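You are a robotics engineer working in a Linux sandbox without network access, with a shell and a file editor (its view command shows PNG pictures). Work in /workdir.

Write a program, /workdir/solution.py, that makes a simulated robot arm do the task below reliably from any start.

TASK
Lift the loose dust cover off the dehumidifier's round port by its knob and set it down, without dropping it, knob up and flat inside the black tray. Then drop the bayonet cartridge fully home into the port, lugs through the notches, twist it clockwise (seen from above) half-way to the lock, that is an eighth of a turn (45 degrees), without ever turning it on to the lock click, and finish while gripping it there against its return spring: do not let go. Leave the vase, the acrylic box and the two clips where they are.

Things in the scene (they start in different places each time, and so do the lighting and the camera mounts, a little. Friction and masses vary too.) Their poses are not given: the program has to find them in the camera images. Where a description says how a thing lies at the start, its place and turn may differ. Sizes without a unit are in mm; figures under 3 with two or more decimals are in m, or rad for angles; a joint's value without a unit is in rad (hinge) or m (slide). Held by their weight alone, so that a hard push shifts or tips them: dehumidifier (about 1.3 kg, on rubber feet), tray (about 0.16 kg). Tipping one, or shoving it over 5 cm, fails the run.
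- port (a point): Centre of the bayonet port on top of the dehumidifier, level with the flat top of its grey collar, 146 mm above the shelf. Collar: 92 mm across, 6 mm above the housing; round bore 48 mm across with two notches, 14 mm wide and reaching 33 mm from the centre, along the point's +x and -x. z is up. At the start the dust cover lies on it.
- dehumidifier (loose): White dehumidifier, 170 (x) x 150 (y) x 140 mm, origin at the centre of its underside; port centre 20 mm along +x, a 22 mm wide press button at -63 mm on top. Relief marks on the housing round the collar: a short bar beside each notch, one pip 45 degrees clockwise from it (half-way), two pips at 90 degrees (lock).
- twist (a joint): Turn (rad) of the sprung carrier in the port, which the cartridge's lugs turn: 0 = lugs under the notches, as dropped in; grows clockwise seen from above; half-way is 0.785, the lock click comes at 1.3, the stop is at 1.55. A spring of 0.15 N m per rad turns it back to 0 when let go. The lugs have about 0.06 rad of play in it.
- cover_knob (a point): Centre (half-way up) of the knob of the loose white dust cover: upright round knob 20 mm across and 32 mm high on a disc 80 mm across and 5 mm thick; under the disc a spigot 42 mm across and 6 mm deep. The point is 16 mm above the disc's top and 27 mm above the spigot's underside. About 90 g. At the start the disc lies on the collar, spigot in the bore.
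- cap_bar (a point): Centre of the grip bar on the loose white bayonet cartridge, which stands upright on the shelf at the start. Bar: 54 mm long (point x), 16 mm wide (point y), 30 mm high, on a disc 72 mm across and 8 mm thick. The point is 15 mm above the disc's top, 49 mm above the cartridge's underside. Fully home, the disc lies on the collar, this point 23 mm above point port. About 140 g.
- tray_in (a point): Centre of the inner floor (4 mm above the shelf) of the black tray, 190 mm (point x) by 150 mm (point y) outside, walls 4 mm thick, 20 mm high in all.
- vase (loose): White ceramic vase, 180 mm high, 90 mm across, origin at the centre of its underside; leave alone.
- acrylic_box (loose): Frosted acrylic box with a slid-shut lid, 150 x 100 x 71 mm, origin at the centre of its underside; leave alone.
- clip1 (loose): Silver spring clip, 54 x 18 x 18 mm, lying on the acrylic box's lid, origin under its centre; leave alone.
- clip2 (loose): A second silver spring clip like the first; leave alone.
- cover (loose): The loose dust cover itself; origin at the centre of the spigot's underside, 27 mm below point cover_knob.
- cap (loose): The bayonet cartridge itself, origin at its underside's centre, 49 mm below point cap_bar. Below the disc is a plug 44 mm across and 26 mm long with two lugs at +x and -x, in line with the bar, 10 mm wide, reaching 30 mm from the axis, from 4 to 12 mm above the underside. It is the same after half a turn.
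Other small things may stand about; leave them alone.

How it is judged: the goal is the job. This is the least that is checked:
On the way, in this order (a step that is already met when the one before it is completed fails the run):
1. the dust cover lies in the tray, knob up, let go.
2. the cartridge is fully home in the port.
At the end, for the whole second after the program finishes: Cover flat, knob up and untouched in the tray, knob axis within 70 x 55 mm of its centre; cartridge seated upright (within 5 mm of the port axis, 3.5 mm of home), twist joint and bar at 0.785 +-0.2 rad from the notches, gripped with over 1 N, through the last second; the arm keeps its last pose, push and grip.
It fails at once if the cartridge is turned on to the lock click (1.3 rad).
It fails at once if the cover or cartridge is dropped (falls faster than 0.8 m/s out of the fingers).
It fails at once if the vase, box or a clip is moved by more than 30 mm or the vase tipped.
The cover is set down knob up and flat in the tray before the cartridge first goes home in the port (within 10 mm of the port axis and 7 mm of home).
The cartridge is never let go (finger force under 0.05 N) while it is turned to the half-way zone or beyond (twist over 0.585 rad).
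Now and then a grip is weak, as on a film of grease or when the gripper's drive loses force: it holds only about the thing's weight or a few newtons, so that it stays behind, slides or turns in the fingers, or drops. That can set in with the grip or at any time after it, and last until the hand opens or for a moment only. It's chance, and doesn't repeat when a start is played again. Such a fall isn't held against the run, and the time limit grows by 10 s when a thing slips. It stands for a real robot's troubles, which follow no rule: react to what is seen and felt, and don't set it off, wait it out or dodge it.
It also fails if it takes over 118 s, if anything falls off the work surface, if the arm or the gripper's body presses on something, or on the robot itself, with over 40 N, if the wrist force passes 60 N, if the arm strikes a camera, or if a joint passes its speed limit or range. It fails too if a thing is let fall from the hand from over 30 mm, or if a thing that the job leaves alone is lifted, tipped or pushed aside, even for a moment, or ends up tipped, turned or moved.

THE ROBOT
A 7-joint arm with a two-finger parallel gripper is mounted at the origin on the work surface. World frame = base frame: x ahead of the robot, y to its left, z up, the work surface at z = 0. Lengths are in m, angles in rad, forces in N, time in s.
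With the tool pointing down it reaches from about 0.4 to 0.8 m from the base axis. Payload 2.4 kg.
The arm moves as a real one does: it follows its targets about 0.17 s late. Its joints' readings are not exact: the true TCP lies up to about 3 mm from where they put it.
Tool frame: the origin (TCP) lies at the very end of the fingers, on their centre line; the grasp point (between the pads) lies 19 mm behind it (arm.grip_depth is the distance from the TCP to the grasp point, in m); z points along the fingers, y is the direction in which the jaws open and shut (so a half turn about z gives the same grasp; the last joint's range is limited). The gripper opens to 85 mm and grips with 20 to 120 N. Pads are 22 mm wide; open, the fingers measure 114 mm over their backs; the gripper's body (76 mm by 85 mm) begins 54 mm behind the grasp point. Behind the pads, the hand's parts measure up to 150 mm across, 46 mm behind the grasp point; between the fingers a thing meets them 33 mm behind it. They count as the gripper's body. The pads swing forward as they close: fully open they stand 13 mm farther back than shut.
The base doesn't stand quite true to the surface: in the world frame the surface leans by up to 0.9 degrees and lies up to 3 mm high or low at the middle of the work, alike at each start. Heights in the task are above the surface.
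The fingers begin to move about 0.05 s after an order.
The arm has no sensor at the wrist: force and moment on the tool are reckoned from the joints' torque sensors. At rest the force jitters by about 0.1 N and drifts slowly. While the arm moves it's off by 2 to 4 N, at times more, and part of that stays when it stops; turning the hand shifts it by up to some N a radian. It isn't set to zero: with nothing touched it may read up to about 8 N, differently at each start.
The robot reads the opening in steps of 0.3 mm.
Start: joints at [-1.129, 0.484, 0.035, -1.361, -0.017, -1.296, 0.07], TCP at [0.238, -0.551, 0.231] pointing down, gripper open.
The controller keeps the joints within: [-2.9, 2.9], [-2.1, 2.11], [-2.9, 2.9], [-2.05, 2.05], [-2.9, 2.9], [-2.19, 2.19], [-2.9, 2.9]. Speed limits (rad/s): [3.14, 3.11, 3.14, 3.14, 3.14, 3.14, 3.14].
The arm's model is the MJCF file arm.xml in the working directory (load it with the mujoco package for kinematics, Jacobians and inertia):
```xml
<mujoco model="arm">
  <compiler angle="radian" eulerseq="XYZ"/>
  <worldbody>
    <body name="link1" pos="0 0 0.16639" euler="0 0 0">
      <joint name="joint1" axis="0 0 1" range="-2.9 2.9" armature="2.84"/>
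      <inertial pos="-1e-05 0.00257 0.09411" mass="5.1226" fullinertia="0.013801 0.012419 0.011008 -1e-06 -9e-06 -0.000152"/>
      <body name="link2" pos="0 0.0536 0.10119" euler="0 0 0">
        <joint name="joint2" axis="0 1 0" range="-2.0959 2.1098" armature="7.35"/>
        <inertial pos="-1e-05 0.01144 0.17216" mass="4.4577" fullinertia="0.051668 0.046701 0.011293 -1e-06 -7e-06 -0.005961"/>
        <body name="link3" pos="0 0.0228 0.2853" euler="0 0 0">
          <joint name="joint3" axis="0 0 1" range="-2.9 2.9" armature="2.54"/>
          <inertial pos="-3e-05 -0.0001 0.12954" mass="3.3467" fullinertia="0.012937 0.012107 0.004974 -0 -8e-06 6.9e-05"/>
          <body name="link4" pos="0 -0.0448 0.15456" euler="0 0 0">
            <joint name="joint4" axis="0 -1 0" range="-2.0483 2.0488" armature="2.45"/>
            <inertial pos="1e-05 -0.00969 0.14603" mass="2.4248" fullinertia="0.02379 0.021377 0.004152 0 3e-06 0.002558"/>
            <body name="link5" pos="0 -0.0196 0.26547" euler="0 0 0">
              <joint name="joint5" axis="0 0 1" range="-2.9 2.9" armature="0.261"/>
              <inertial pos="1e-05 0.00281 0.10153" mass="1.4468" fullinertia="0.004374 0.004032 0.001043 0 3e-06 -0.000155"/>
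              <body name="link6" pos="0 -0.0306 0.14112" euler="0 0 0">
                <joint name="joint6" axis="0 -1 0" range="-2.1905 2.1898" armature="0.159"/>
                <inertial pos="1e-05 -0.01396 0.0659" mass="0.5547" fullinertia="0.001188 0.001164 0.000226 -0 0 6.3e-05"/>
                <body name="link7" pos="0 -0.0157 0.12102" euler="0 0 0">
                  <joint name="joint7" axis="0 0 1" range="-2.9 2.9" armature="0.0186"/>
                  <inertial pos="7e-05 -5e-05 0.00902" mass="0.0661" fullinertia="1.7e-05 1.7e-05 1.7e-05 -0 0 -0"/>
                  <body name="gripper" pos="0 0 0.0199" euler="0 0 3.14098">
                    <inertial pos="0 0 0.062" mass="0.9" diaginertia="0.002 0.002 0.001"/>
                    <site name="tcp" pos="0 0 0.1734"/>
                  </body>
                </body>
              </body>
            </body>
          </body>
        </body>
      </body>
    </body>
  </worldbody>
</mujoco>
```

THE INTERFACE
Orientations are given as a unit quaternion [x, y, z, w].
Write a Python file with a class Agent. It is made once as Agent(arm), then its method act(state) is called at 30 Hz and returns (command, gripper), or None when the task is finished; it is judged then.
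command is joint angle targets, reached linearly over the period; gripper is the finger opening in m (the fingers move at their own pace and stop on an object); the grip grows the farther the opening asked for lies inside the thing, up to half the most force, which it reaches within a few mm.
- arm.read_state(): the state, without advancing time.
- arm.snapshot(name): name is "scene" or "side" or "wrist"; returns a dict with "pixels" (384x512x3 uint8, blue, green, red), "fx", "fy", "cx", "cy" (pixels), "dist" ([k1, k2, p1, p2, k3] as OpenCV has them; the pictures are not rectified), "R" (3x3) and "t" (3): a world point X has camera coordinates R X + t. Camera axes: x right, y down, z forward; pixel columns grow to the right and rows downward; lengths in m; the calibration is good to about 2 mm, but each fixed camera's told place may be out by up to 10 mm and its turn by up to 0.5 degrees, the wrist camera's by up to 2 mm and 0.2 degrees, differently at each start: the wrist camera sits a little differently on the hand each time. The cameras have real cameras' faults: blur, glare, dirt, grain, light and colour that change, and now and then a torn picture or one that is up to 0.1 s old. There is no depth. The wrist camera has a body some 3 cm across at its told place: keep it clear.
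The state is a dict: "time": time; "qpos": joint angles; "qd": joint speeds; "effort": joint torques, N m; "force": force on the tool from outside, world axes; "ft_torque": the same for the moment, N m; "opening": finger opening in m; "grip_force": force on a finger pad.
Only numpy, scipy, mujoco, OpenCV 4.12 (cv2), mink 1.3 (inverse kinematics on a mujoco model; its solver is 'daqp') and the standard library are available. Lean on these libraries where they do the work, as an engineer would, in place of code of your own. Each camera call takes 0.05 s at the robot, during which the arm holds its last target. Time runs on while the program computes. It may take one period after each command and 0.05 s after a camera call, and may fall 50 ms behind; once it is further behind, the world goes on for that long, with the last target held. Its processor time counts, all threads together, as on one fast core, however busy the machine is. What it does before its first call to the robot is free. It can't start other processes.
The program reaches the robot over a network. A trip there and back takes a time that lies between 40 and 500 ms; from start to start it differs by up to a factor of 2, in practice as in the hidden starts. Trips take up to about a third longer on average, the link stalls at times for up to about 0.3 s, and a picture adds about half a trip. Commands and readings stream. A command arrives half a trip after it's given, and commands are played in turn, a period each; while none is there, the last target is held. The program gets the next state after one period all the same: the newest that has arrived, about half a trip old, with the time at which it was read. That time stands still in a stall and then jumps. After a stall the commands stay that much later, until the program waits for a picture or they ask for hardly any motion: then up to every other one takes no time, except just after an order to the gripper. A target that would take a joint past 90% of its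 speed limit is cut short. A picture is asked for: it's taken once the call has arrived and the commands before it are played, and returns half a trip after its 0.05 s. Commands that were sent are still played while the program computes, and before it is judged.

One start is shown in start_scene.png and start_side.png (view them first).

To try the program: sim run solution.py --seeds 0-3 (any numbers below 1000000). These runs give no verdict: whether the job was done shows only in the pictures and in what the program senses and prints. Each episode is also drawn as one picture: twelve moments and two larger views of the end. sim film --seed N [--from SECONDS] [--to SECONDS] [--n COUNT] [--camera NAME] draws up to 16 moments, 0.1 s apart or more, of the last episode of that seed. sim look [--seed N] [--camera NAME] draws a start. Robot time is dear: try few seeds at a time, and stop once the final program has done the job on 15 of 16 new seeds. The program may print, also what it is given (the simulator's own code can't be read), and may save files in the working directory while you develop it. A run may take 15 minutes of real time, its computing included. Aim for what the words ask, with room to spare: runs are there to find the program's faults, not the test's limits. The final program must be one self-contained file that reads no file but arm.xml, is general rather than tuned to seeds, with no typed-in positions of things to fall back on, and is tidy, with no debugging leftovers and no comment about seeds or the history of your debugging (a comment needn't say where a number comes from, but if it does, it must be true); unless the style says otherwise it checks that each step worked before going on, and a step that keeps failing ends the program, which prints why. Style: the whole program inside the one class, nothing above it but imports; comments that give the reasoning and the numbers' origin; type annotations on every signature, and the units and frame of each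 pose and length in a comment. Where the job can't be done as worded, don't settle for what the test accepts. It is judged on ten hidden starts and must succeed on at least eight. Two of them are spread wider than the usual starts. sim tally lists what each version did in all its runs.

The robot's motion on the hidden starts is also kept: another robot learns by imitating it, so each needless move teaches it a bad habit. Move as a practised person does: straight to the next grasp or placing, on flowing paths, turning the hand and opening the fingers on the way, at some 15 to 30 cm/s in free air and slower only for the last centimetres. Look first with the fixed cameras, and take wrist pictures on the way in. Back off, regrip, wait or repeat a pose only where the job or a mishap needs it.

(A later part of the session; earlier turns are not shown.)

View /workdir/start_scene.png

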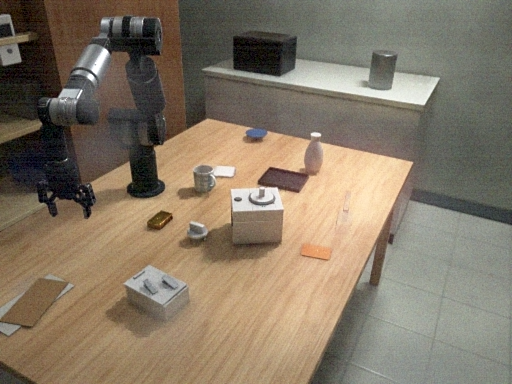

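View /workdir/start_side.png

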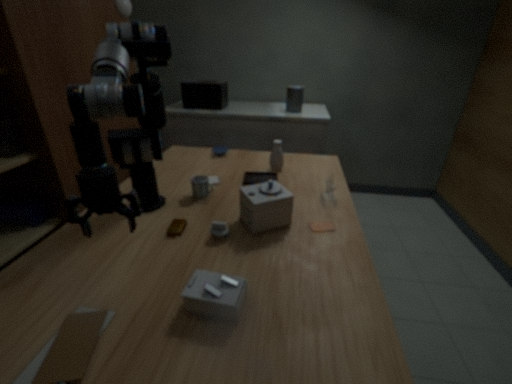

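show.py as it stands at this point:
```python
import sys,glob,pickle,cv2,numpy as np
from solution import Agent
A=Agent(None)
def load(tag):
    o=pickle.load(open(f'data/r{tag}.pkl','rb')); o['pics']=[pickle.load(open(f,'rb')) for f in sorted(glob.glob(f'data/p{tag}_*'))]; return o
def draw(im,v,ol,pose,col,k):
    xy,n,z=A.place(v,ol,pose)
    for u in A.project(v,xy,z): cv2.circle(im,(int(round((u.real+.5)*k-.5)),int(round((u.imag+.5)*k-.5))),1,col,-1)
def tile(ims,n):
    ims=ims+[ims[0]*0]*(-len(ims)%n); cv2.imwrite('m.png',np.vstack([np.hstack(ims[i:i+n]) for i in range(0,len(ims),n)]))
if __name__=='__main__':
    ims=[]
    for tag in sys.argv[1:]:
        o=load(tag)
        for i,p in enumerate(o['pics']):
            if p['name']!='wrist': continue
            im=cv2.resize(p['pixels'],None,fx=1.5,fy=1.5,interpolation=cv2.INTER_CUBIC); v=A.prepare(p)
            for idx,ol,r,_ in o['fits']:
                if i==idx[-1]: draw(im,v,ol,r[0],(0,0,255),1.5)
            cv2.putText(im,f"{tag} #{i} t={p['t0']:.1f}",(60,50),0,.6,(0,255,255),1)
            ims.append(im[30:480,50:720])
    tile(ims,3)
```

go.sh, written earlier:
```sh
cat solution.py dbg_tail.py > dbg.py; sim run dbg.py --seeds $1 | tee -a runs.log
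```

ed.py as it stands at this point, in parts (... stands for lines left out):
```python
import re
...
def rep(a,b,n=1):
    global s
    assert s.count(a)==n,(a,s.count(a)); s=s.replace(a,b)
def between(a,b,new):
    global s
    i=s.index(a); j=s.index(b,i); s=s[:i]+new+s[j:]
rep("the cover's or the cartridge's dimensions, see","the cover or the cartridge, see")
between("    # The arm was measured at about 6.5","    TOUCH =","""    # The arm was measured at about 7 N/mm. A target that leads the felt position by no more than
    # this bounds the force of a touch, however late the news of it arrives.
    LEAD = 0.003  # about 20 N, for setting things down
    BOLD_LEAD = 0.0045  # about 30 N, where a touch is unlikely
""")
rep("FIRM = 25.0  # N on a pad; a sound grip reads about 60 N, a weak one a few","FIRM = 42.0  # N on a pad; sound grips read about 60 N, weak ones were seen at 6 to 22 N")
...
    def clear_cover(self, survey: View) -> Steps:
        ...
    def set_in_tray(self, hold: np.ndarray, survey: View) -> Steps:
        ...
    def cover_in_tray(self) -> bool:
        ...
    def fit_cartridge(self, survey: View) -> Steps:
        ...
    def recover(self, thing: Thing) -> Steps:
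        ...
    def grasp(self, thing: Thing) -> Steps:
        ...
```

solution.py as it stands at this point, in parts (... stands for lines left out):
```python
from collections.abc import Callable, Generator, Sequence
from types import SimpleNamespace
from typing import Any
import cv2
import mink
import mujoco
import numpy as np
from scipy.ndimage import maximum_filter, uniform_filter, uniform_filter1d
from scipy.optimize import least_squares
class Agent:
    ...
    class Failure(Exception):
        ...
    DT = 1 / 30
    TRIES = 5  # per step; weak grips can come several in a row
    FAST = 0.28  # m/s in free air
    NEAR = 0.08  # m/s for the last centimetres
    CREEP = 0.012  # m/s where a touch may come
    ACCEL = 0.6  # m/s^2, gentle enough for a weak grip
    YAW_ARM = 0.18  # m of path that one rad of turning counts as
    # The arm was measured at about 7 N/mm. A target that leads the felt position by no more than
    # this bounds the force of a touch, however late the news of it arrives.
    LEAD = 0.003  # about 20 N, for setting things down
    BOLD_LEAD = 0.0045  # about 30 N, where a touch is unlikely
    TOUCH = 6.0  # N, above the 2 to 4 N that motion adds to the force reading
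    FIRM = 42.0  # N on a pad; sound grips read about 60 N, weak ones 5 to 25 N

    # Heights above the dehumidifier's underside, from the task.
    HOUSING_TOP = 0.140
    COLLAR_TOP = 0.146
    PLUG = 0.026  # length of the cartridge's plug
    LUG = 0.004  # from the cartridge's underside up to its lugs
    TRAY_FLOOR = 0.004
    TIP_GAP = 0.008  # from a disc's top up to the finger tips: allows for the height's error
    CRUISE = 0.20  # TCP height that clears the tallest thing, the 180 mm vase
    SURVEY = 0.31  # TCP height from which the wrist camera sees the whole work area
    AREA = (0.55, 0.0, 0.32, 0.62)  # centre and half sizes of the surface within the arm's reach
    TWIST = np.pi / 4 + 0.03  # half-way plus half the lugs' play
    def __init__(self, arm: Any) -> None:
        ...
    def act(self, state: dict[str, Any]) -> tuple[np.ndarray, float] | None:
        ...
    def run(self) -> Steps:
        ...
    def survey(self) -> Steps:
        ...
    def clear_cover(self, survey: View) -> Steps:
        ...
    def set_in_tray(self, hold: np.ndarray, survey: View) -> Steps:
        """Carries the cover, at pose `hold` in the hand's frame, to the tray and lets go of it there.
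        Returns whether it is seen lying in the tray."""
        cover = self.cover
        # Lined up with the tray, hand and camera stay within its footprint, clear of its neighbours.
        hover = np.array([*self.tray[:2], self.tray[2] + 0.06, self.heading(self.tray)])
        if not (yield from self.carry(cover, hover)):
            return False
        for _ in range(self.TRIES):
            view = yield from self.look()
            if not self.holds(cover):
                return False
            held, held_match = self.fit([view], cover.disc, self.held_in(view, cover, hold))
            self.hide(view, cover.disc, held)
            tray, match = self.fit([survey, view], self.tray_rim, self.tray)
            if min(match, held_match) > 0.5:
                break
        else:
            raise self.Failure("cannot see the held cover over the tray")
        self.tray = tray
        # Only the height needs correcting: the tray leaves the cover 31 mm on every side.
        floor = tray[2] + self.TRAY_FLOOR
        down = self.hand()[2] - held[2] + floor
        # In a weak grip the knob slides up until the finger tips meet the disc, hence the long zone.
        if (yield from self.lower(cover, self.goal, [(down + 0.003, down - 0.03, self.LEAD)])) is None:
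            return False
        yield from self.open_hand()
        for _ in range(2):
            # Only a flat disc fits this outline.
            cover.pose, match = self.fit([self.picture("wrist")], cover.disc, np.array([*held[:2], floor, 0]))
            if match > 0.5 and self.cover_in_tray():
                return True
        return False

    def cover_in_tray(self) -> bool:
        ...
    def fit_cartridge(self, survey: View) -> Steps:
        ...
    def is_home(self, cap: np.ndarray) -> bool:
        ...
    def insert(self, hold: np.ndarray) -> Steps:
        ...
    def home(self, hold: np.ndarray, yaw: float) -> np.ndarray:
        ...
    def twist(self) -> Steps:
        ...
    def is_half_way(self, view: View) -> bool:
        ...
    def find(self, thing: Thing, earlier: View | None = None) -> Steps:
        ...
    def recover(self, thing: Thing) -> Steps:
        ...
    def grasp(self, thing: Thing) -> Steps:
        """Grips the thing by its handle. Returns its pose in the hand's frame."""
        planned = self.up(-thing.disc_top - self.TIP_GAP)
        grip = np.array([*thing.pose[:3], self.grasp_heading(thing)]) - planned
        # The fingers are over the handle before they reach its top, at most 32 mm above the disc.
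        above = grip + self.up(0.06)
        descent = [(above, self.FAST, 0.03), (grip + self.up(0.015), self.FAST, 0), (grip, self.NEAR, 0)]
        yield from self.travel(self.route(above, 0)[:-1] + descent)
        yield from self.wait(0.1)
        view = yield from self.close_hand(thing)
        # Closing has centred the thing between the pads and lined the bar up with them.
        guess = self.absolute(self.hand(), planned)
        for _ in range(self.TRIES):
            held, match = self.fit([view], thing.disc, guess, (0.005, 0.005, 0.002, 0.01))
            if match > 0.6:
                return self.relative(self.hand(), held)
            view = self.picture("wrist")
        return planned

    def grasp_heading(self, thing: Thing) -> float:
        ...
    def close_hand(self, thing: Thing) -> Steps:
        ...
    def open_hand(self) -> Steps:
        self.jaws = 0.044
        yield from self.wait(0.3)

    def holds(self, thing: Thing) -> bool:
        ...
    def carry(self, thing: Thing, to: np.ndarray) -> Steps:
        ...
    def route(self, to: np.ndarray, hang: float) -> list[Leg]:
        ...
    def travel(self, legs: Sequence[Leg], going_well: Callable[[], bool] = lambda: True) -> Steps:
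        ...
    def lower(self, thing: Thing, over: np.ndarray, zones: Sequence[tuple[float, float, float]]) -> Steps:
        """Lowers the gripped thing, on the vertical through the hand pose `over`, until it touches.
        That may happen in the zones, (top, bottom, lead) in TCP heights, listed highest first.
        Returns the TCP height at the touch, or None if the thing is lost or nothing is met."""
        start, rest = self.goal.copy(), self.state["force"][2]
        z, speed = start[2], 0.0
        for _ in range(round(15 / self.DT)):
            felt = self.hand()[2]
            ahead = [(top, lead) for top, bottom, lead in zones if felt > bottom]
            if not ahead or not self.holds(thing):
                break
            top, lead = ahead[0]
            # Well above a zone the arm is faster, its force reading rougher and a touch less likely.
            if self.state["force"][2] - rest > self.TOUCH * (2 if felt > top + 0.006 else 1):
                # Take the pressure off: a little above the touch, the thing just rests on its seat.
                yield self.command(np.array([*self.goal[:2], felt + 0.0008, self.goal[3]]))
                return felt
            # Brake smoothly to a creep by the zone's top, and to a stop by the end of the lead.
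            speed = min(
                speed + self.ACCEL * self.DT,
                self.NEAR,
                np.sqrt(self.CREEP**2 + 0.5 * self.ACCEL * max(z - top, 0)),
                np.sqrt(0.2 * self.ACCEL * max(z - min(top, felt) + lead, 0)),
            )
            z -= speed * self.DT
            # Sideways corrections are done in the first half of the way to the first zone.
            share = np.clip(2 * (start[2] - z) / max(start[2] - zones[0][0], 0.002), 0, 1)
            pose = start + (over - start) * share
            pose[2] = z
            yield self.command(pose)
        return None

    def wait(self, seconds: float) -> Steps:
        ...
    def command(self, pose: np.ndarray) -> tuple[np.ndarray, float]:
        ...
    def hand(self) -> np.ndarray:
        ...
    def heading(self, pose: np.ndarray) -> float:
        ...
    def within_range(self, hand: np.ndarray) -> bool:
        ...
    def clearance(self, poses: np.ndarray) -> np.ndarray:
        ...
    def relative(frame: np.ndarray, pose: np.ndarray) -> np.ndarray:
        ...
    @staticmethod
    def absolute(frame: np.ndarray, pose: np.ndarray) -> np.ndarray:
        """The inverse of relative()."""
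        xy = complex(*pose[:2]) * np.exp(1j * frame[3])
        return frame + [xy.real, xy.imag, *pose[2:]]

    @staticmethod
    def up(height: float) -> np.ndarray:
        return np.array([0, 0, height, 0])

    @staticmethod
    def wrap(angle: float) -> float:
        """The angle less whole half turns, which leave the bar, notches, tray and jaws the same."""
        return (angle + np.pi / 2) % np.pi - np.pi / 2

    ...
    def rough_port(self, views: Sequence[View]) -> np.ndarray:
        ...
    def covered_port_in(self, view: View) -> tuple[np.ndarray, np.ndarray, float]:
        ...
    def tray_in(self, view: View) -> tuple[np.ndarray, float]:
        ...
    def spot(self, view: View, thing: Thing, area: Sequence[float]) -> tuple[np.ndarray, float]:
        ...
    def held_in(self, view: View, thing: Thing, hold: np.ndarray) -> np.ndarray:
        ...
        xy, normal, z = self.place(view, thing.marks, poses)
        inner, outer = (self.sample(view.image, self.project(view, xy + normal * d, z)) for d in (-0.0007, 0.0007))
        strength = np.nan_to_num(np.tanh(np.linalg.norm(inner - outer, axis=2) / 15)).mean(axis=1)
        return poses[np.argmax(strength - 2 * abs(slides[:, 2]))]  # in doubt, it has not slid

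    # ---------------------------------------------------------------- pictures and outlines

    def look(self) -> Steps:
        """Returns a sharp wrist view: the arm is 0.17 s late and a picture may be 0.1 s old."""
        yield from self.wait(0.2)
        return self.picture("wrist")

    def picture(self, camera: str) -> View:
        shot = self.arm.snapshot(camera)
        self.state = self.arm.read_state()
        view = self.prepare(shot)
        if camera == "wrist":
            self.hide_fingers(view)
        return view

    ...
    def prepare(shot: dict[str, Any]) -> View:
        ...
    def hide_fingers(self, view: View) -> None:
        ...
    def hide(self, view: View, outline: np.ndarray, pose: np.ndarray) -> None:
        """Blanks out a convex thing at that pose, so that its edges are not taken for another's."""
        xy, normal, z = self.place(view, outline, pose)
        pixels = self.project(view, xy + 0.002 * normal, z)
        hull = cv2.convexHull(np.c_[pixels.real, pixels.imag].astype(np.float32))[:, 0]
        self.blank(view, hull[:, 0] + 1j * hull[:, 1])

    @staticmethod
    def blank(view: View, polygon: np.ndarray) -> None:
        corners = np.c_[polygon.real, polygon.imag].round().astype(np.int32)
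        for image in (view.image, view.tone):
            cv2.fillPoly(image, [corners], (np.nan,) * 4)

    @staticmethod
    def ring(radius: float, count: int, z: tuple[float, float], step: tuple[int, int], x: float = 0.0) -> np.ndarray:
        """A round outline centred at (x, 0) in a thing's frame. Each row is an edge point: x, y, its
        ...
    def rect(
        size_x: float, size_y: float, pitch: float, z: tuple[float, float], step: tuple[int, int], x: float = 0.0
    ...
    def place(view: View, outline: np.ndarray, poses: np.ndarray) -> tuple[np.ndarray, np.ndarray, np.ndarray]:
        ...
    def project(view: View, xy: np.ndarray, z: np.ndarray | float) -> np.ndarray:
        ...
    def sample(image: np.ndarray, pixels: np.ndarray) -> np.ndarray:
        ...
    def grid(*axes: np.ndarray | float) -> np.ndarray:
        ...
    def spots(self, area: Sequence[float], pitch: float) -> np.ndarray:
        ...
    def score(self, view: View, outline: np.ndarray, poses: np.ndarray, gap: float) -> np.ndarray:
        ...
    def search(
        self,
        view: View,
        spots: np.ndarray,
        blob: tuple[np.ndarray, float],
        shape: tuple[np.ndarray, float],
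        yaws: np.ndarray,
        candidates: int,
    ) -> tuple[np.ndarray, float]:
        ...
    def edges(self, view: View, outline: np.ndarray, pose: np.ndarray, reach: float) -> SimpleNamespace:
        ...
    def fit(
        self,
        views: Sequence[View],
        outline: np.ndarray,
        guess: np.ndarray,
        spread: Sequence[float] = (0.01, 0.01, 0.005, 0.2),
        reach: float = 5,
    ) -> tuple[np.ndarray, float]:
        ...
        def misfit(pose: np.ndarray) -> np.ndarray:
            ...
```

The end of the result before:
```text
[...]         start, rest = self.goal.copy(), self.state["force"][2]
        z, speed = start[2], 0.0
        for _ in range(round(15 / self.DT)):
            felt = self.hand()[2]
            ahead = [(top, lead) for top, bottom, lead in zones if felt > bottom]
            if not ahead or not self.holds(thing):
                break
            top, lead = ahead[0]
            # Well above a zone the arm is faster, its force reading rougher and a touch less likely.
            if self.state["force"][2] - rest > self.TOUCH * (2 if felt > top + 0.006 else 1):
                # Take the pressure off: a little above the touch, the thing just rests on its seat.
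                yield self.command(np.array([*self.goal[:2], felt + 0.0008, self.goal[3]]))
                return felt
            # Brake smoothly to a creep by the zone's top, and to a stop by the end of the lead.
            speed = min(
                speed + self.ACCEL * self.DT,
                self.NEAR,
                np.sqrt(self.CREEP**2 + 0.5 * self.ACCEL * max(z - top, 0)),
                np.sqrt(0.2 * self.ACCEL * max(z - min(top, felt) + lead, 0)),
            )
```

```bash
cd /workdir; cat > ed6.py <<'E'
exec(open('ed.py').read().split('rep("the cover')[0])
between("    # Heights above the dehumidifier's underside","    TIP_GAP","""    # From the task's dimensions.
    HOUSING_TOP = 0.140  # above the dehumidifier's underside
    COLLAR_TOP = 0.146  # likewise
    PLUG = 0.026  # length of the cartridge's plug
    LUG = 0.004  # from the cartridge's underside up to its lugs
    TRAY_FLOOR = 0.004  # above the tray's underside

""")
rep("# Only a flat disc fits this outline.","# A cover that has tipped over does not fit this outline.")
rep("        self.jaws = 0.044\n","        self.jaws = 0.044  # 12 mm or more on each side of a handle, yet slim beside the housing\n")
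rep("        yield from self.wait(0.1)\n","        yield from self.wait(0.1)  # with their own delay, the fingers then start as the arm arrives\n")
rep("""        for _ in range(round(15 / self.DT)):
""","""        for _ in range(round(15 / self.DT)):  # 15 s is several times what it takes
""")
rep("""def look(self) -> Steps:
        \"\"\"Returns a sharp wrist view: the arm is""","""def look(self) -> Steps:
        \"\"\"Returns a wrist view once the arm has settled: it is""")
rep('''    def picture(self, camera: str) -> View:
''','''    def picture(self, camera: str) -> View:
        """Takes a picture and brings the state up to the time of it."""
''')
rep('''    def blank(view: View, polygon: np.ndarray) -> None:
''','''    def blank(view: View, polygon: np.ndarray) -> None:
        """Marks a polygon of pixels (column + i row) as unseen."""
''')
rep('''    def up(height: float) -> np.ndarray:
''','''    def up(height: float) -> np.ndarray:
        """A shift straight up, to add to a pose."""
''')
open('solution.py','w').write(s)
E
python ed6.py; sed -n '475,$p' solution.py; sim run solution.py --seeds 200-203
```

```text
                np.sqrt(0.2 * self.ACCEL * max(z - min(top, felt) + lead, 0)),
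            )
            z -= speed * self.DT
            # Sideways corrections are done in the first half of the way to the first zone.
            share = np.clip(2 * (start[2] - z) / max(start[2] - zones[0][0], 0.002), 0, 1)
            pose = start + (over - start) * share
            pose[2] = z
            yield self.command(pose)
        return None

    def wait(self, seconds: float) -> Steps:
        for _ in range(round(seconds / self.DT)):
            yield self.config.q, self.jaws

    def command(self, pose: np.ndarray) -> tuple[np.ndarray, float]:
        """Joint targets and opening for that hand pose, which is one period's move from the last."""
        self.goal = pose.copy()
        turn = mink.SO3.from_rpy_radians(np.pi, 0, pose[3])
        self.reach.set_target(mink.SE3.from_rotation_and_translation(turn, pose[:3]))
        for _ in range(2):
            step = mink.solve_ik(self.config, [self.reach, self.elbow], 1.0, "daqp", 1e-4, limits=self.limits)
            self.config.integrate_inplace(step, 1.0)
        return self.config.q, self.jaws

    # ---------------------------------------------------------------- geometry

    def hand(self) -> np.ndarray:
        """The hand's pose according to the latest joint readings."""
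        self.data.qpos[:] = self.state["qpos"]
        mujoco.mj_kinematics(self.model, self.data)
        tcp = self.data.site("tcp")
        return np.array([*tcp.xpos, np.arctan2(tcp.xmat[3], tcp.xmat[0])])

    def heading(self, pose: np.ndarray) -> float:
        """Of the hand yaws along that pose's x axis, either way, the nearest within joint 7's range."""
        yaws = self.goal[3] + self.wrap(pose[3] - self.goal[3]) + np.array([0, -np.pi, np.pi])
        return next(yaw for yaw in yaws if self.within_range(np.array([*pose[:3], yaw])))

    def within_range(self, hand: np.ndarray) -> bool:
        """Whether joint 7 can give that hand pose and the twist from there. It is about zero when the
        hand heads away from the base, and stops at 2.9."""
        return -2.6 + self.TWIST < hand[3] - np.arctan2(hand[1], hand[0]) < 2.6

    def clearance(self, poses: np.ndarray) -> np.ndarray:
        """Level distance from each pose to the dehumidifier's 170 x 150 mm housing; zero over it."""
        local = (poses[..., 0] + 1j * poses[..., 1] - complex(*self.port[:2])) * np.exp(-1j * self.port[3]) + 0.02
        return np.hypot(np.maximum(abs(local.real) - 0.085, 0), np.maximum(abs(local.imag) - 0.075, 0))

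    @staticmethod
    def relative(frame: np.ndarray, pose: np.ndarray) -> np.ndarray:
        """A world pose expressed in the frame of another (z up)."""
        xy = complex(*(pose - frame)[:2]) * np.exp(-1j * frame[3])
        return np.array([xy.real, xy.imag, *(pose - frame)[2:]])

    @staticmethod
    def absolute(frame: np.ndarray, pose: np.ndarray) -> np.ndarray:
        """The inverse of relative()."""
        xy = complex(*pose[:2]) * np.exp(1j * frame[3])
        return frame + [xy.real, xy.imag, *pose[2:]]

    @staticmethod
    def up(height: float) -> np.ndarray:
        """A shift straight up, to add to a pose."""
        return np.array([0, 0, height, 0])

    @staticmethod
    def wrap(angle: float) -> float:
        """The angle less whole half turns, which leave the bar, notches, tray and jaws the same."""
        return (angle + np.pi / 2) % np.pi - np.pi / 2

    # ---------------------------------------------------------------- finding things in pictures

    def rough_port(self, views: Sequence[View]) -> np.ndarray:
        """Where the dehumidifier stands, to a few cm and without its yaw. In these small, far views
        each cue alone is fooled at times, so its outline, its collar and its white top all vote."""
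        spots = self.spots(self.AREA, 0.012)
        shape = (len(np.unique(spots[:, 0])), -1)
        centres = spots[:, :1] + 1j * spots[:, 1:2]
        top = centres + np.outer([0.03, 0.06], np.exp(2j * np.pi * np.arange(8) / 8)).ravel()
        block = self.rect(0.17, 0.15, 0.04, (self.HOUSING_TOP, 0), (0, 1))
        yaws, votes = np.arange(0, np.pi, 0.26), 0
        for view in views:
            outline = np.max([self.score(view, block, spots + [0, 0, 0, yaw], 0.012) for yaw in yaws], axis=0)
            collar = self.score(view, self.covered_port, spots, 0.006)
            # Most of the surface is bare wood; the top is brighter and greyer than that.
            wood = np.nanmedian(self.sample(view.tone, self.project(view, centres, 0.0)), axis=0)
            white = np.tanh((self.sample(view.tone, self.project(view, top, self.HOUSING_TOP)) - wood) / 0.2)
            white = np.nan_to_num(white).mean(axis=(1, 2))
            # Each vote is spread, as a camera's told pose may be 2 cm out here, and the collar is off centre.
            votes += maximum_filter((outline + 0.4 * white).reshape(shape), 3)
            votes += 0.5 * maximum_filter(collar.reshape(shape), 5)
        return spots[uniform_filter(votes, 3).argmax()]

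    def covered_port_in(self, view: View) -> tuple[np.ndarray, np.ndarray, float]:
        """Poses of the dehumidifier and of the cover on it, and the poorer of their matches."""
        spots, yaws = self.spots((*self.port[:2], 0.2, 0.2), 0.004), np.arange(-np.pi, np.pi, 0.08)
        port, _ = self.search(view, spots, (self.covered_port, 0.003), (self.housing[::2], 0.003), yaws, 2)
        port, match = self.fit([view], self.housing, port)
        seated = port + self.up(self.HOUSING_TOP)  # the 6 mm spigot hangs in the 6 mm collar
        cover, cover_match = self.fit([view], self.cover.disc, seated, (0.005, 0.005, 0.0001, 0.01))
        return port, cover, min(match, cover_match)

    def tray_in(self, view: View) -> tuple[np.ndarray, float]:
        """The tray's pose and its match."""
        blob, yaws = self.ring(0.09, 24, (0.02, 0), (-1, 1)), np.arange(0, np.pi, 0.12)
        tray, score = self.search(view, self.spots(self.AREA, 0.015), (blob, 0.025), (self.tray_rim, 0.008), yaws, 3)
        tray, match = self.fit([view], self.tray_rim, tray)
        return tray, match if score > 0.4 else 0.0

    def spot(self, view: View, thing: Thing, area: Sequence[float]) -> tuple[np.ndarray, float]:
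        """Pose and match of the thing standing in the area, on the surface or on the dehumidifier."""
        other = self.cap if thing is self.cover else self.cover
        spots = self.spots(area, 0.006)
        spots = spots[np.hypot(*(spots - other.pose)[:, :2].T) > 0.04]  # the two discs look alike
        gap = self.clearance(spots)
        yaws = np.zeros(1) if thing.round else np.arange(0, np.pi, 0.15)
        # On top it stands on the housing or, as the cartridge may, 20 mm lower in the port.
        top = spots[gap == 0] + self.up(self.port[2] + self.HOUSING_TOP - (0 if thing.round else 0.01))
        on_grey = thing.outline * [1, 1, 1, 1, 1, 1, 1, 0]
        best = np.array([*area[:2], 0, 0]), 0.0
        for where, outline, leeway in ((spots[gap > 0.02], thing.outline, 0.003), (top, on_grey, 0.01)):
            if len(where) and best[1] < 0.75:
                blob = outline[: len(thing.disc) : 2]
                pose, score = self.search(view, where, (blob, 0.007), (outline, 0.004), yaws, 8)
                pose, match = self.fit([view], outline, pose, (0.01, 0.01, leeway, 0.3))
                best = max(best, (pose, min(match, score / 0.7)), key=lambda f: f[1])
        return best

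    def held_in(self, view: View, thing: Thing, hold: np.ndarray) -> np.ndarray:
        """Pose of the gripped thing, which may have slid up or down from `hold` (hand frame). It may
        be lighter or darker than what lies behind it, so edges of either sign count."""
        slides = self.grid(0, 0, np.arange(-0.024, 0.009, 0.0005), 0)
        poses = self.absolute(self.hand(), hold * [1, 1, 1, 0]) + slides
        xy, normal, z = self.place(view, thing.marks, poses)
        inner, outer = (self.sample(view.image, self.project(view, xy + normal * d, z)) for d in (-0.0007, 0.0007))
        strength = np.nan_to_num(np.tanh(np.linalg.norm(inner - outer, axis=2) / 15)).mean(axis=1)
        return poses[np.argmax(strength - 2 * abs(slides[:, 2]))]  # in doubt, it has not slid

    # ---------------------------------------------------------------- pictures and outlines

    def look(self) -> Steps:
        """Returns a wrist view once the arm has settled: it is 0.17 s late and a picture may be 0.1 s old."""
        yield from self.wait(0.2)
        return self.picture("wrist")

    def picture(self, camera: str) -> View:
        """Takes a picture and brings the state up to the time of it."""
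        shot = self.arm.snapshot(camera)
        self.state = self.arm.read_state()
        view = self.prepare(shot)
        if camera == "wrist":
            self.hide_fingers(view)
        return view

    @staticmethod
    def prepare(shot: dict[str, Any]) -> View:
        """A view: the rectified image, its tone, the 3x4 projection matrix and the camera's place.
        Tone is log brightness and log blue/red, whose steps do not depend on the light's strength
        or colour; the latter tells anything grey, white or black from the wood."""
        lens = np.array([[shot["fx"], 0, shot["cx"]], [0, shot["fy"], shot["cy"]], [0, 0, 1]])
        image = cv2.undistort(shot["pixels"], lens, np.array(shot["dist"], float))
        image = cv2.GaussianBlur(image.astype(np.float32), (0, 0), 0.7)
        log = np.log(image + 6)  # the offset keeps the grain in dark parts small
        tone = np.dstack([log.mean(axis=2), log[..., 0] - log[..., 2]])
        turn, shift = np.array(shot["R"]), np.array(shot["t"])
        return SimpleNamespace(image=image, tone=tone, matrix=lens @ np.c_[turn, shift], eye=-turn.T @ shift)

    def hide_fingers(self, view: View) -> None:
        """Blanks the gripper out of a wrist view."""
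        hand, half = self.hand(), self.state["opening"] / 2
        # One side of its silhouette as read off the pictures, x + iy in the hand's frame at TCP height.
        side = np.array([0.012, -0.012, -0.018, -0.12, -0.3]) + 1j * np.array(
            [half + 0.018, half + 0.022, half + 0.055, 0.2, 0.4]
        )
        xy = complex(*hand[:2]) + np.r_[side, side[::-1].conj()] * np.exp(1j * hand[3])
        self.blank(view, self.project(view, xy, hand[2]))

    def hide(self, view: View, outline: np.ndarray, pose: np.ndarray) -> None:
        """Blanks out a convex thing at that pose, so that its edges are not taken for another's."""
        xy, normal, z = self.place(view, outline, pose)
        pixels = self.project(view, xy + 0.002 * normal, z)
        hull = cv2.convexHull(np.c_[pixels.real, pixels.imag].astype(np.float32))[:, 0]
        self.blank(view, hull[:, 0] + 1j * hull[:, 1])

    @staticmethod
    def blank(view: View, polygon: np.ndarray) -> None:
        """Marks a polygon of pixels (column + i row) as unseen."""
        corners = np.c_[polygon.real, polygon.imag].round().astype(np.int32)
        for image in (view.image, view.tone):
            cv2.fillPoly(image, [corners], (np.nan,) * 4)

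    @staticmethod
    def ring(radius: float, count: int, z: tuple[float, float], step: tuple[int, int], x: float = 0.0) -> np.ndarray:
        """A round outline centred at (x, 0) in a thing's frame. Each row is an edge point: x, y, its
        outward normal, its height when facing away from and towards the camera, and the signs by
        which the inside is brighter and greyer than the outside (0 for unknown)."""
        angle = (np.arange(count) + 0.5) * 2 * np.pi / count
        normal = np.c_[np.cos(angle), np.sin(angle)]
        return np.c_[normal * radius + [x, 0], normal, np.tile([*z, *step], (count, 1))]

    @staticmethod
    def rect(
        size_x: float, size_y: float, pitch: float, z: tuple[float, float], step: tuple[int, int], x: float = 0.0
    ) -> np.ndarray:
        """A rectangular outline with rows as in ring(), stopping short of the blurred corners."""
        rows = []
        for nx, ny in ((1, 0), (-1, 0), (0, 1), (0, -1)):
            across, along = (size_x, size_y) if nx else (size_y, size_x)
            for s in np.linspace(-0.42, 0.42, round(along / pitch)) * along:
                rows.append([nx * across / 2 - ny * s + x, ny * across / 2 + nx * s, nx, ny, *z, *step])
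        return np.array(rows)

    @staticmethod
    def place(view: View, outline: np.ndarray, poses: np.ndarray) -> tuple[np.ndarray, np.ndarray, np.ndarray]:
        """The outline's points (x + iy), normals and heights in the world, for one pose or many."""
        turn = np.exp(1j * poses[..., 3:])
        xy = (outline[:, 0] + 1j * outline[:, 1]) * turn + poses[..., :1] + 1j * poses[..., 1:2]
        normal = (outline[:, 2] + 1j * outline[:, 3]) * turn
        facing = ((complex(*view.eye[:2]) - xy) * normal.conj()).real > 0
        return xy, normal, np.where(facing, outline[:, 5], outline[:, 4]) + poses[..., 2:3]

    @staticmethod
    def project(view: View, xy: np.ndarray, z: np.ndarray | float) -> np.ndarray:
        """Pixels (column + i row) of world points."""
        u, v, w = (a * xy.real + b * xy.imag + c * z + d for a, b, c, d in view.matrix.tolist())
        return (u + 1j * v) / np.maximum(w, 1e-3)

    @staticmethod
    def sample(image: np.ndarray, pixels: np.ndarray) -> np.ndarray:
        """The image at those pixels; NaN where it is blanked or ends."""
        columns, rows = pixels.real.astype(np.float32), pixels.imag.astype(np.float32)
        return cv2.remap(image, columns, rows, cv2.INTER_LINEAR, borderValue=(np.nan,) * 4)

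    @staticmethod
    def grid(*axes: np.ndarray | float) -> np.ndarray:
        """Every pose made of the given values of x, y, z and yaw."""
        return np.stack(np.meshgrid(*axes, indexing="ij"), -1).reshape(-1, 4)

    def spots(self, area: Sequence[float], pitch: float) -> np.ndarray:
        """Poses on the surface that cover an area given by its centre and half sizes."""
        x, y, half_x, half_y = area
        return self.grid(x + np.arange(-half_x, half_x, pitch), y + np.arange(-half_y, half_y, pitch), 0, 0)

    def score(self, view: View, outline: np.ndarray, poses: np.ndarray, gap: float) -> np.ndarray:
        """For each pose, how well (up to 1) the tone steps as expected between points `gap` inside
        and outside the outline. Steps count less beyond about 20 %, so no one edge dominates."""
        outline = outline.astype(np.float32)
        xy, normal, z = self.place(view, outline, poses.astype(np.float32))
        inner, outer = (self.sample(view.tone, self.project(view, xy + normal * d, z)) for d in (-gap, gap))
        step = np.tanh((inner - outer) / np.float32([0.2, 0.15]))
        step[np.isnan(step)] = 0
        return step.reshape(len(poses), -1) @ outline[:, 6:].ravel() / abs(outline[:, 6:]).sum()

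    def search(
        self,
        view: View,
        spots: np.ndarray,
        blob: tuple[np.ndarray, float],
        shape: tuple[np.ndarray, float],
        yaws: np.ndarray,
        candidates: int,
    ) -> tuple[np.ndarray, float]:
        """The best pose and its score. A round blob, which needs no yaw, picks candidates among the
        spots; the full shape is tried round them at every yaw. Both are (outline, gap) for score()."""
        rough = self.score(view, blob[0], spots, blob[1])
        around = np.arange(-2, 3) * 0.45 * blob[1]
        best = spots[0], -1.0
        for _ in range(candidates):
            spot = spots[rough.argmax()]
            rough[np.hypot(*(spots - spot)[:, :2].T) < 2 * blob[1]] = -1
            poses = spot + self.grid(around, around, 0, yaws)
            scores = self.score(view, shape[0], poses, shape[1])
            best = max(best, (poses[scores.argmax()], float(scores.max())), key=lambda f: f[1])
        return best

    def edges(self, view: View, outline: np.ndarray, pose: np.ndarray, reach: float) -> SimpleNamespace:
        """Finds the image edge within `reach` pixels of each visible outline point. Returns the rows
        that have one, its pixel, the direction across it, and how many points were visible."""
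        xy, normal, z = self.place(view, outline, pose)
        pixel = self.project(view, xy, z)
        across = (self.project(view, xy + 1e-3j * normal, z) - pixel) * 1j  # outwards, seen from above
        across /= abs(across)
        offsets = np.arange(-reach - 1, reach + 1.1, 0.5)
        profile = self.sample(view.image, pixel[:, None] + across[:, None] * offsets)
        visible = ~np.isnan(profile).any(axis=(1, 2))
        slope = np.nan_to_num(profile[:, 2:] - profile[:, :-2])
        strength = np.linalg.norm(slope, axis=2) * (slope.sum(axis=2) * outline[:, 6:7] <= 0)
        before, middle, after, offsets = strength[:, :-2], strength[:, 1:-1], strength[:, 2:], offsets[2:-2]
        peaks = middle * ((middle >= before) & (middle > after)) / (1 + (offsets / reach) ** 2)
        at = np.arange(len(outline)), peaks.argmax(axis=1)
        # A parabola through the peak places the edge between samples.
        curve = np.minimum(before[at] - 2 * middle[at] + after[at], -1e-6)
        pixel = pixel + across * (offsets[at[1]] + 0.25 * (before[at] - after[at]) / curve)
        found = visible & (peaks[at] > 3)  # grey levels per pixel; less is grain
        return SimpleNamespace(rows=outline[found], pixel=pixel[found], across=across[found], visible=visible.sum())

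    def fit(
        self,
        views: Sequence[View],
        outline: np.ndarray,
        guess: np.ndarray,
        spread: Sequence[float] = (0.01, 0.01, 0.005, 0.2),
        reach: float = 5,
    ) -> tuple[np.ndarray, float]:
        """Refines a pose, known to about `spread` and `reach` pixels, against the views' edges. Returns
        it and its match: the share of the visible outline that lies within a pixel of an edge."""

        def misfit(pose: np.ndarray) -> np.ndarray:
            """Pixels between outline and edges, and the prior, at half a pixel per spread."""
            errors = []
            for view, seen in zip(views, found):
                xy, _, z = self.place(view, seen.rows, pose)
                errors.append(((self.project(view, xy, z) - seen.pixel) * seen.across.conj()).real)
            return np.concatenate([*errors, 0.5 * (pose - guess) / spread])

        best = guess
        for pixels in (reach, 3, 2):
            found = [self.edges(view, outline, best, pixels) for view in views]
            best = least_squares(
                misfit, best, x_scale=spread, loss="cauchy", f_scale=pixels / 4, max_nfev=12, xtol=1e-4, ftol=1e-4
            ).x
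        # A mostly hidden outline proves little, so at least 40 % of it counts as visible.
        visible = max(sum(seen.visible for seen in found), 0.4 * len(outline) * len(views))
        return best, float(np.sum(abs(misfit(best)[:-4]) < 1) / visible)
seed 200: ran (34.04 s, 0.29 s of it while the program computed)
  peaks (forces smoothed over 0.04 s; joint_speed as a share of its limit): {'wrist_N': 16.69, 'joint_speed': 0.45}
  printed:
    Done: cover in the tray, cartridge held half-way to the lock.
seed 201: ran (26.07 s, 0.34 s of it while the program computed)
  peaks (forces smoothed over 0.04 s; joint_speed as a share of its limit): {'wrist_N': 15.9, 'joint_speed': 0.26}
  printed:
    Done: cover in the tray, cartridge held half-way to the lock.
seed 202: ran (26.72 s, 0.19 s of it while the program computed)
  peaks (forces smoothed over 0.04 s; joint_speed as a share of its limit): {'wrist_N': 34.06, 'joint_speed': 0.26}
  printed:
    Done: cover in the tray, cartridge held half-way to the lock.
seed 203: ran (29.84 s, 0.21 s of it while the program computed)
  peaks (forces smoothed over 0.04 s; joint_speed as a share of its limit): {'wrist_N': 16.7, 'joint_speed': 0.25}
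  printed:
    The grip is weak; gripping again.
    Done: cover in the tray, cartridge held half-way to the lock.
seed 200 drawn, picture: /workdir/pics/film_35_200.png
seed 201 drawn, picture: /workdir/pics/film_35_201.png
seed 202 drawn, picture: /workdir/pics/film_35_202.png
seed 203 drawn, picture: /workdir/pics/film_35_203.png
4 run
```

View /workdir/pics/film_35_200.png

```bash
cd /workdir; sh go.sh 200; sh go.sh 202
```

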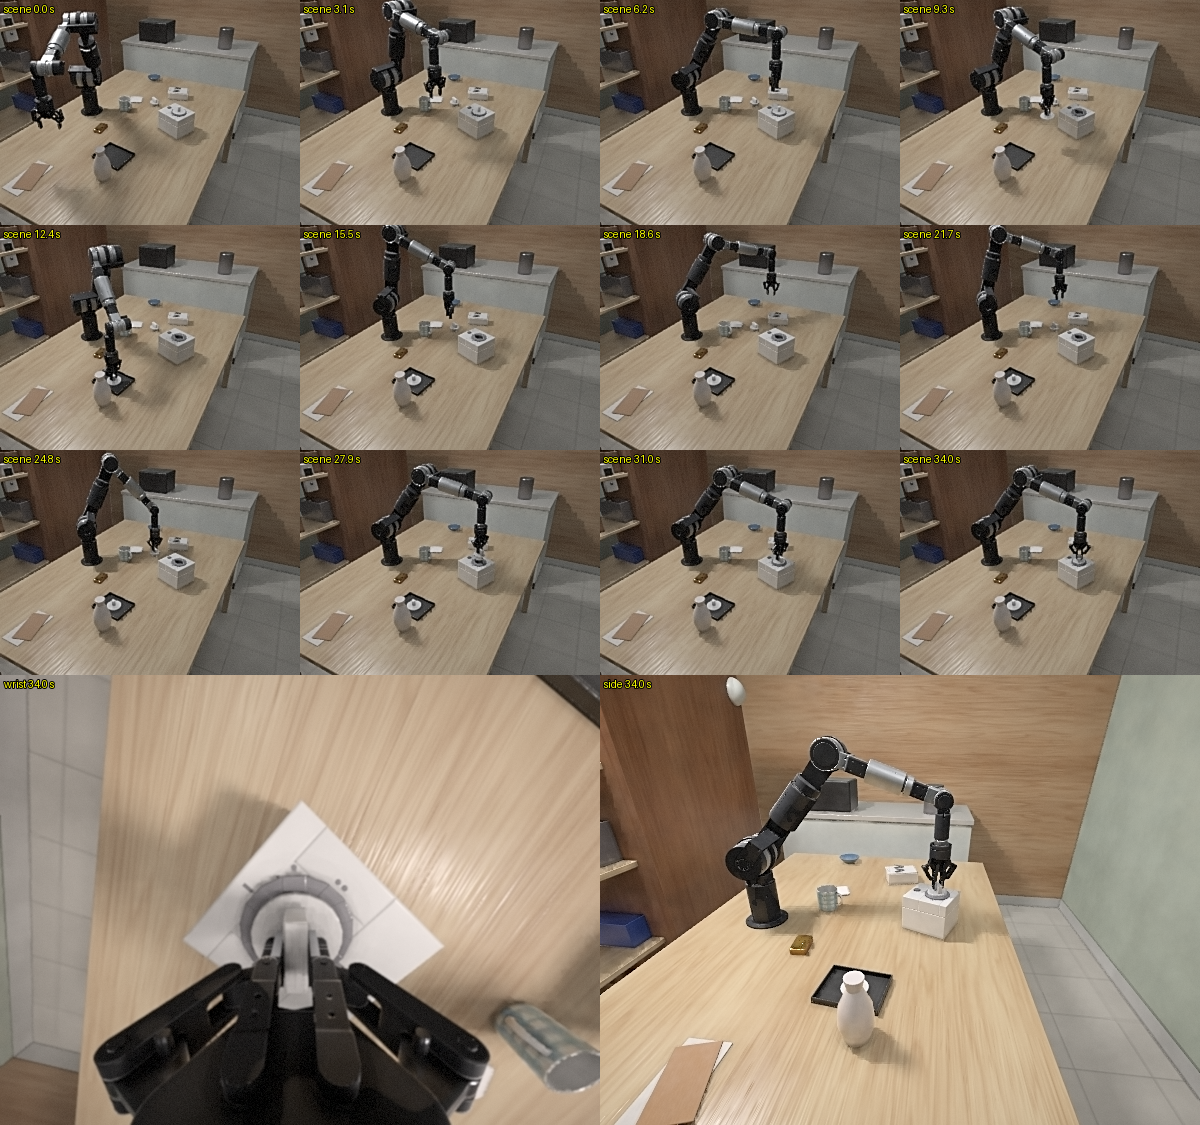

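```text
seed 200: ran (34.74 s, 0.36 s of it while the program computed)
  peaks (forces smoothed over 0.04 s; joint_speed as a share of its limit): {'wrist_N': 16.79, 'joint_speed': 0.46}
  printed:
    TAG 465115260
    4.5 spot n68 #[2] [417.53 512.64  -0.09   0.85] 0.35 
    4.5 spot n68 #[2] [699.84 -52.86 143.84   1.48] 0.37 
    5.6 spot n68 #[3] [407.23 518.97  -2.51   1.97] 0.32 
    5.6 spot n68 #[3] [714.27 -30.24 125.06   0.02] 0.24 
       gap 0.0
    7.8 grasp n40 #[4] [667.7   33.   135.89  -0.  ] 1.00 [ -1.    0.  -20.6]
       slide 0.0 grip 59
    12.3 TOUCH 1.9
    17.8 spot n68 #[7] [434.72 491.37  -2.18   1.6 ] 0.38 
    18.3 spot n68 #[8] [436.07 492.64  -0.1    2.21] 0.42 
    23.0 find n68 #[9, 10] [379.29 277.45  -4.71   2.56] 0.88 
       gap 0.258
    25.1 grasp n40 #[11] [380.26 277.2   -4.61  -0.58] 1.00 [  0.8  -0.3 -42.6]
       slide 3.5 grip 60
    28.0 insert n92 #[12] [667.49  32.67  -3.92  -0.38] 0.88 [   0.8   -2.1 -215.9]
    31.5 TOUCH -1.5
       slide -0.5 grip 61
    33.4 is_half_way n40 #[13] [667.12  32.94 116.01  -1.19] 1.00 [ -0.1  -0.2 -41.3]
    33.4 is_half_way n92 #[13] [667.65  32.38  -3.09  -0.38] 0.82 [   0.6    0.1 -160.4]
    Done: cover in the tray, cartridge held half-way to the lock.
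seed 200 drawn, picture: /workdir/pics/film_36_200.png
1 run
seed 202: ran (26.72 s, 0.19 s of it while the program computed)
  peaks (forces smoothed over 0.04 s; joint_speed as a share of its limit): {'wrist_N': 35.61, 'joint_speed': 0.26}
  printed:
    TAG 565061104
       gap 0.0
    6.2 grasp n40 #[3] [ 444.14 -117.23  137.81   -0.  ] 1.00 [ -0.8   0.4 -19.3]
       slide 0.0 grip 59
    8.8 set_in_tray n46 #[2, 4] [ 501.6  -379.68   -6.45    0.15] 0.78 
    10.1 TOUCH 5.0
    14.8 find n68 #[2, 6] [364.75 302.87  -1.6    0.87] 0.90 
       gap 0.352
    17.1 grasp n40 #[7] [364.59 302.88  -3.15   0.87] 1.00 [ -0.5   0.5 -44.3]
       slide 1.0 grip 59
    20.2 insert n92 #[8] [ 443.96 -117.61   -3.27    0.23] 0.84 [  -1.4   -0.4 -216.6]
    23.4 TOUCH 0.3
       slide 0.0 grip 59
    25.3 is_half_way n40 #[9] [ 444.   -116.93  117.04   -0.59] 1.00 [ -1.1   0.2 -44.4]
    25.3 is_half_way n92 #[9] [ 443.76 -115.94   -1.83    0.23] 0.63 [  -1.9    0.9 -163.3]
    Done: cover in the tray, cartridge held half-way to the lock.
seed 202 drawn, picture: /workdir/pics/film_37_202.png
1 run
```

```bash
cd /workdir; cat > off4.py <<'E'
from show import *
np.set_printoptions(precision=3,suppress=True,linewidth=200)
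for f in sorted(glob.glob('data/r*')):
    tag=f[6:-4]
    try: o=load(tag)
    except Exception: continue
    F=[x for x in o['fits'] if len(x[1])==68 and len(x[0])==2]
    if not F or 'port' not in o['pics'][-1]: continue
    A.port=o['pics'][-1]['port']; A.cover.pose=A.port; out=[]
    for i in (0,1):
        v=A.prepare(o['pics'][i]); A.hide(v,A.housing_block,A.port); p,m=A.spot(v,A.cap,A.AREA); out+=[np.hypot(*(p-F[0][2][0])[:2]),m]
    print(tag,A.port[:2],F[0][2][0][:2],np.array(out))
o=load('465115260'); tile([o['pics'][i]['pixels'] for i in (0,2,7)],3)
E
python off4.py
```

View /workdir/m.png

```text
000259412 [ 0.542 -0.039] [0.506 0.233] [0.788 0.441 0.642 0.456]
465115260 [0.667 0.033] [0.379 0.277] [0.02  0.882 0.535 0.691]
467406383 [0.443 0.156] [0.451 0.337] [0.73  0.368 0.724 0.632]
467893187 [ 0.5   -0.029] [ 0.472 -0.195] [0.003 0.825 0.045 0.824]
467997709 [ 0.542 -0.039] [0.506 0.232] [0.788 0.441 0.642 0.456]
468199567 [ 0.54  -0.059] [0.581 0.248] [0.009 0.614 0.62  0.647]
547005151 [0.649 0.054] [ 0.466 -0.347] [0.008 0.765 0.012 0.816]
548137212 [0.52  0.089] [ 0.474 -0.403] [0.013 0.882 0.002 0.695]
565061104 [ 0.444 -0.118] [0.365 0.303] [0.711 0.426 0.602 0.691]
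689496806 [0.457 0.053] [ 0.412 -0.366] [0.04  0.709 0.014 0.882]
697803002 [0.544 0.039] [ 0.409 -0.33 ] [0.015 0.779 0.011 0.779]
697995215 [0.517 0.068] [0.518 0.239] [0.514 0.529 0.542 0.471]
698262338 [0.462 0.062] [0.582 0.354] [0.805 0.535 0.811 0.412]
698455086 [ 0.63  -0.038] [0.496 0.364] [0.362 0.421 0.584 0.706]
863780071 [0.716 0.062] [ 0.507 -0.286] [0.403 0.622 0.216 0.456]
```

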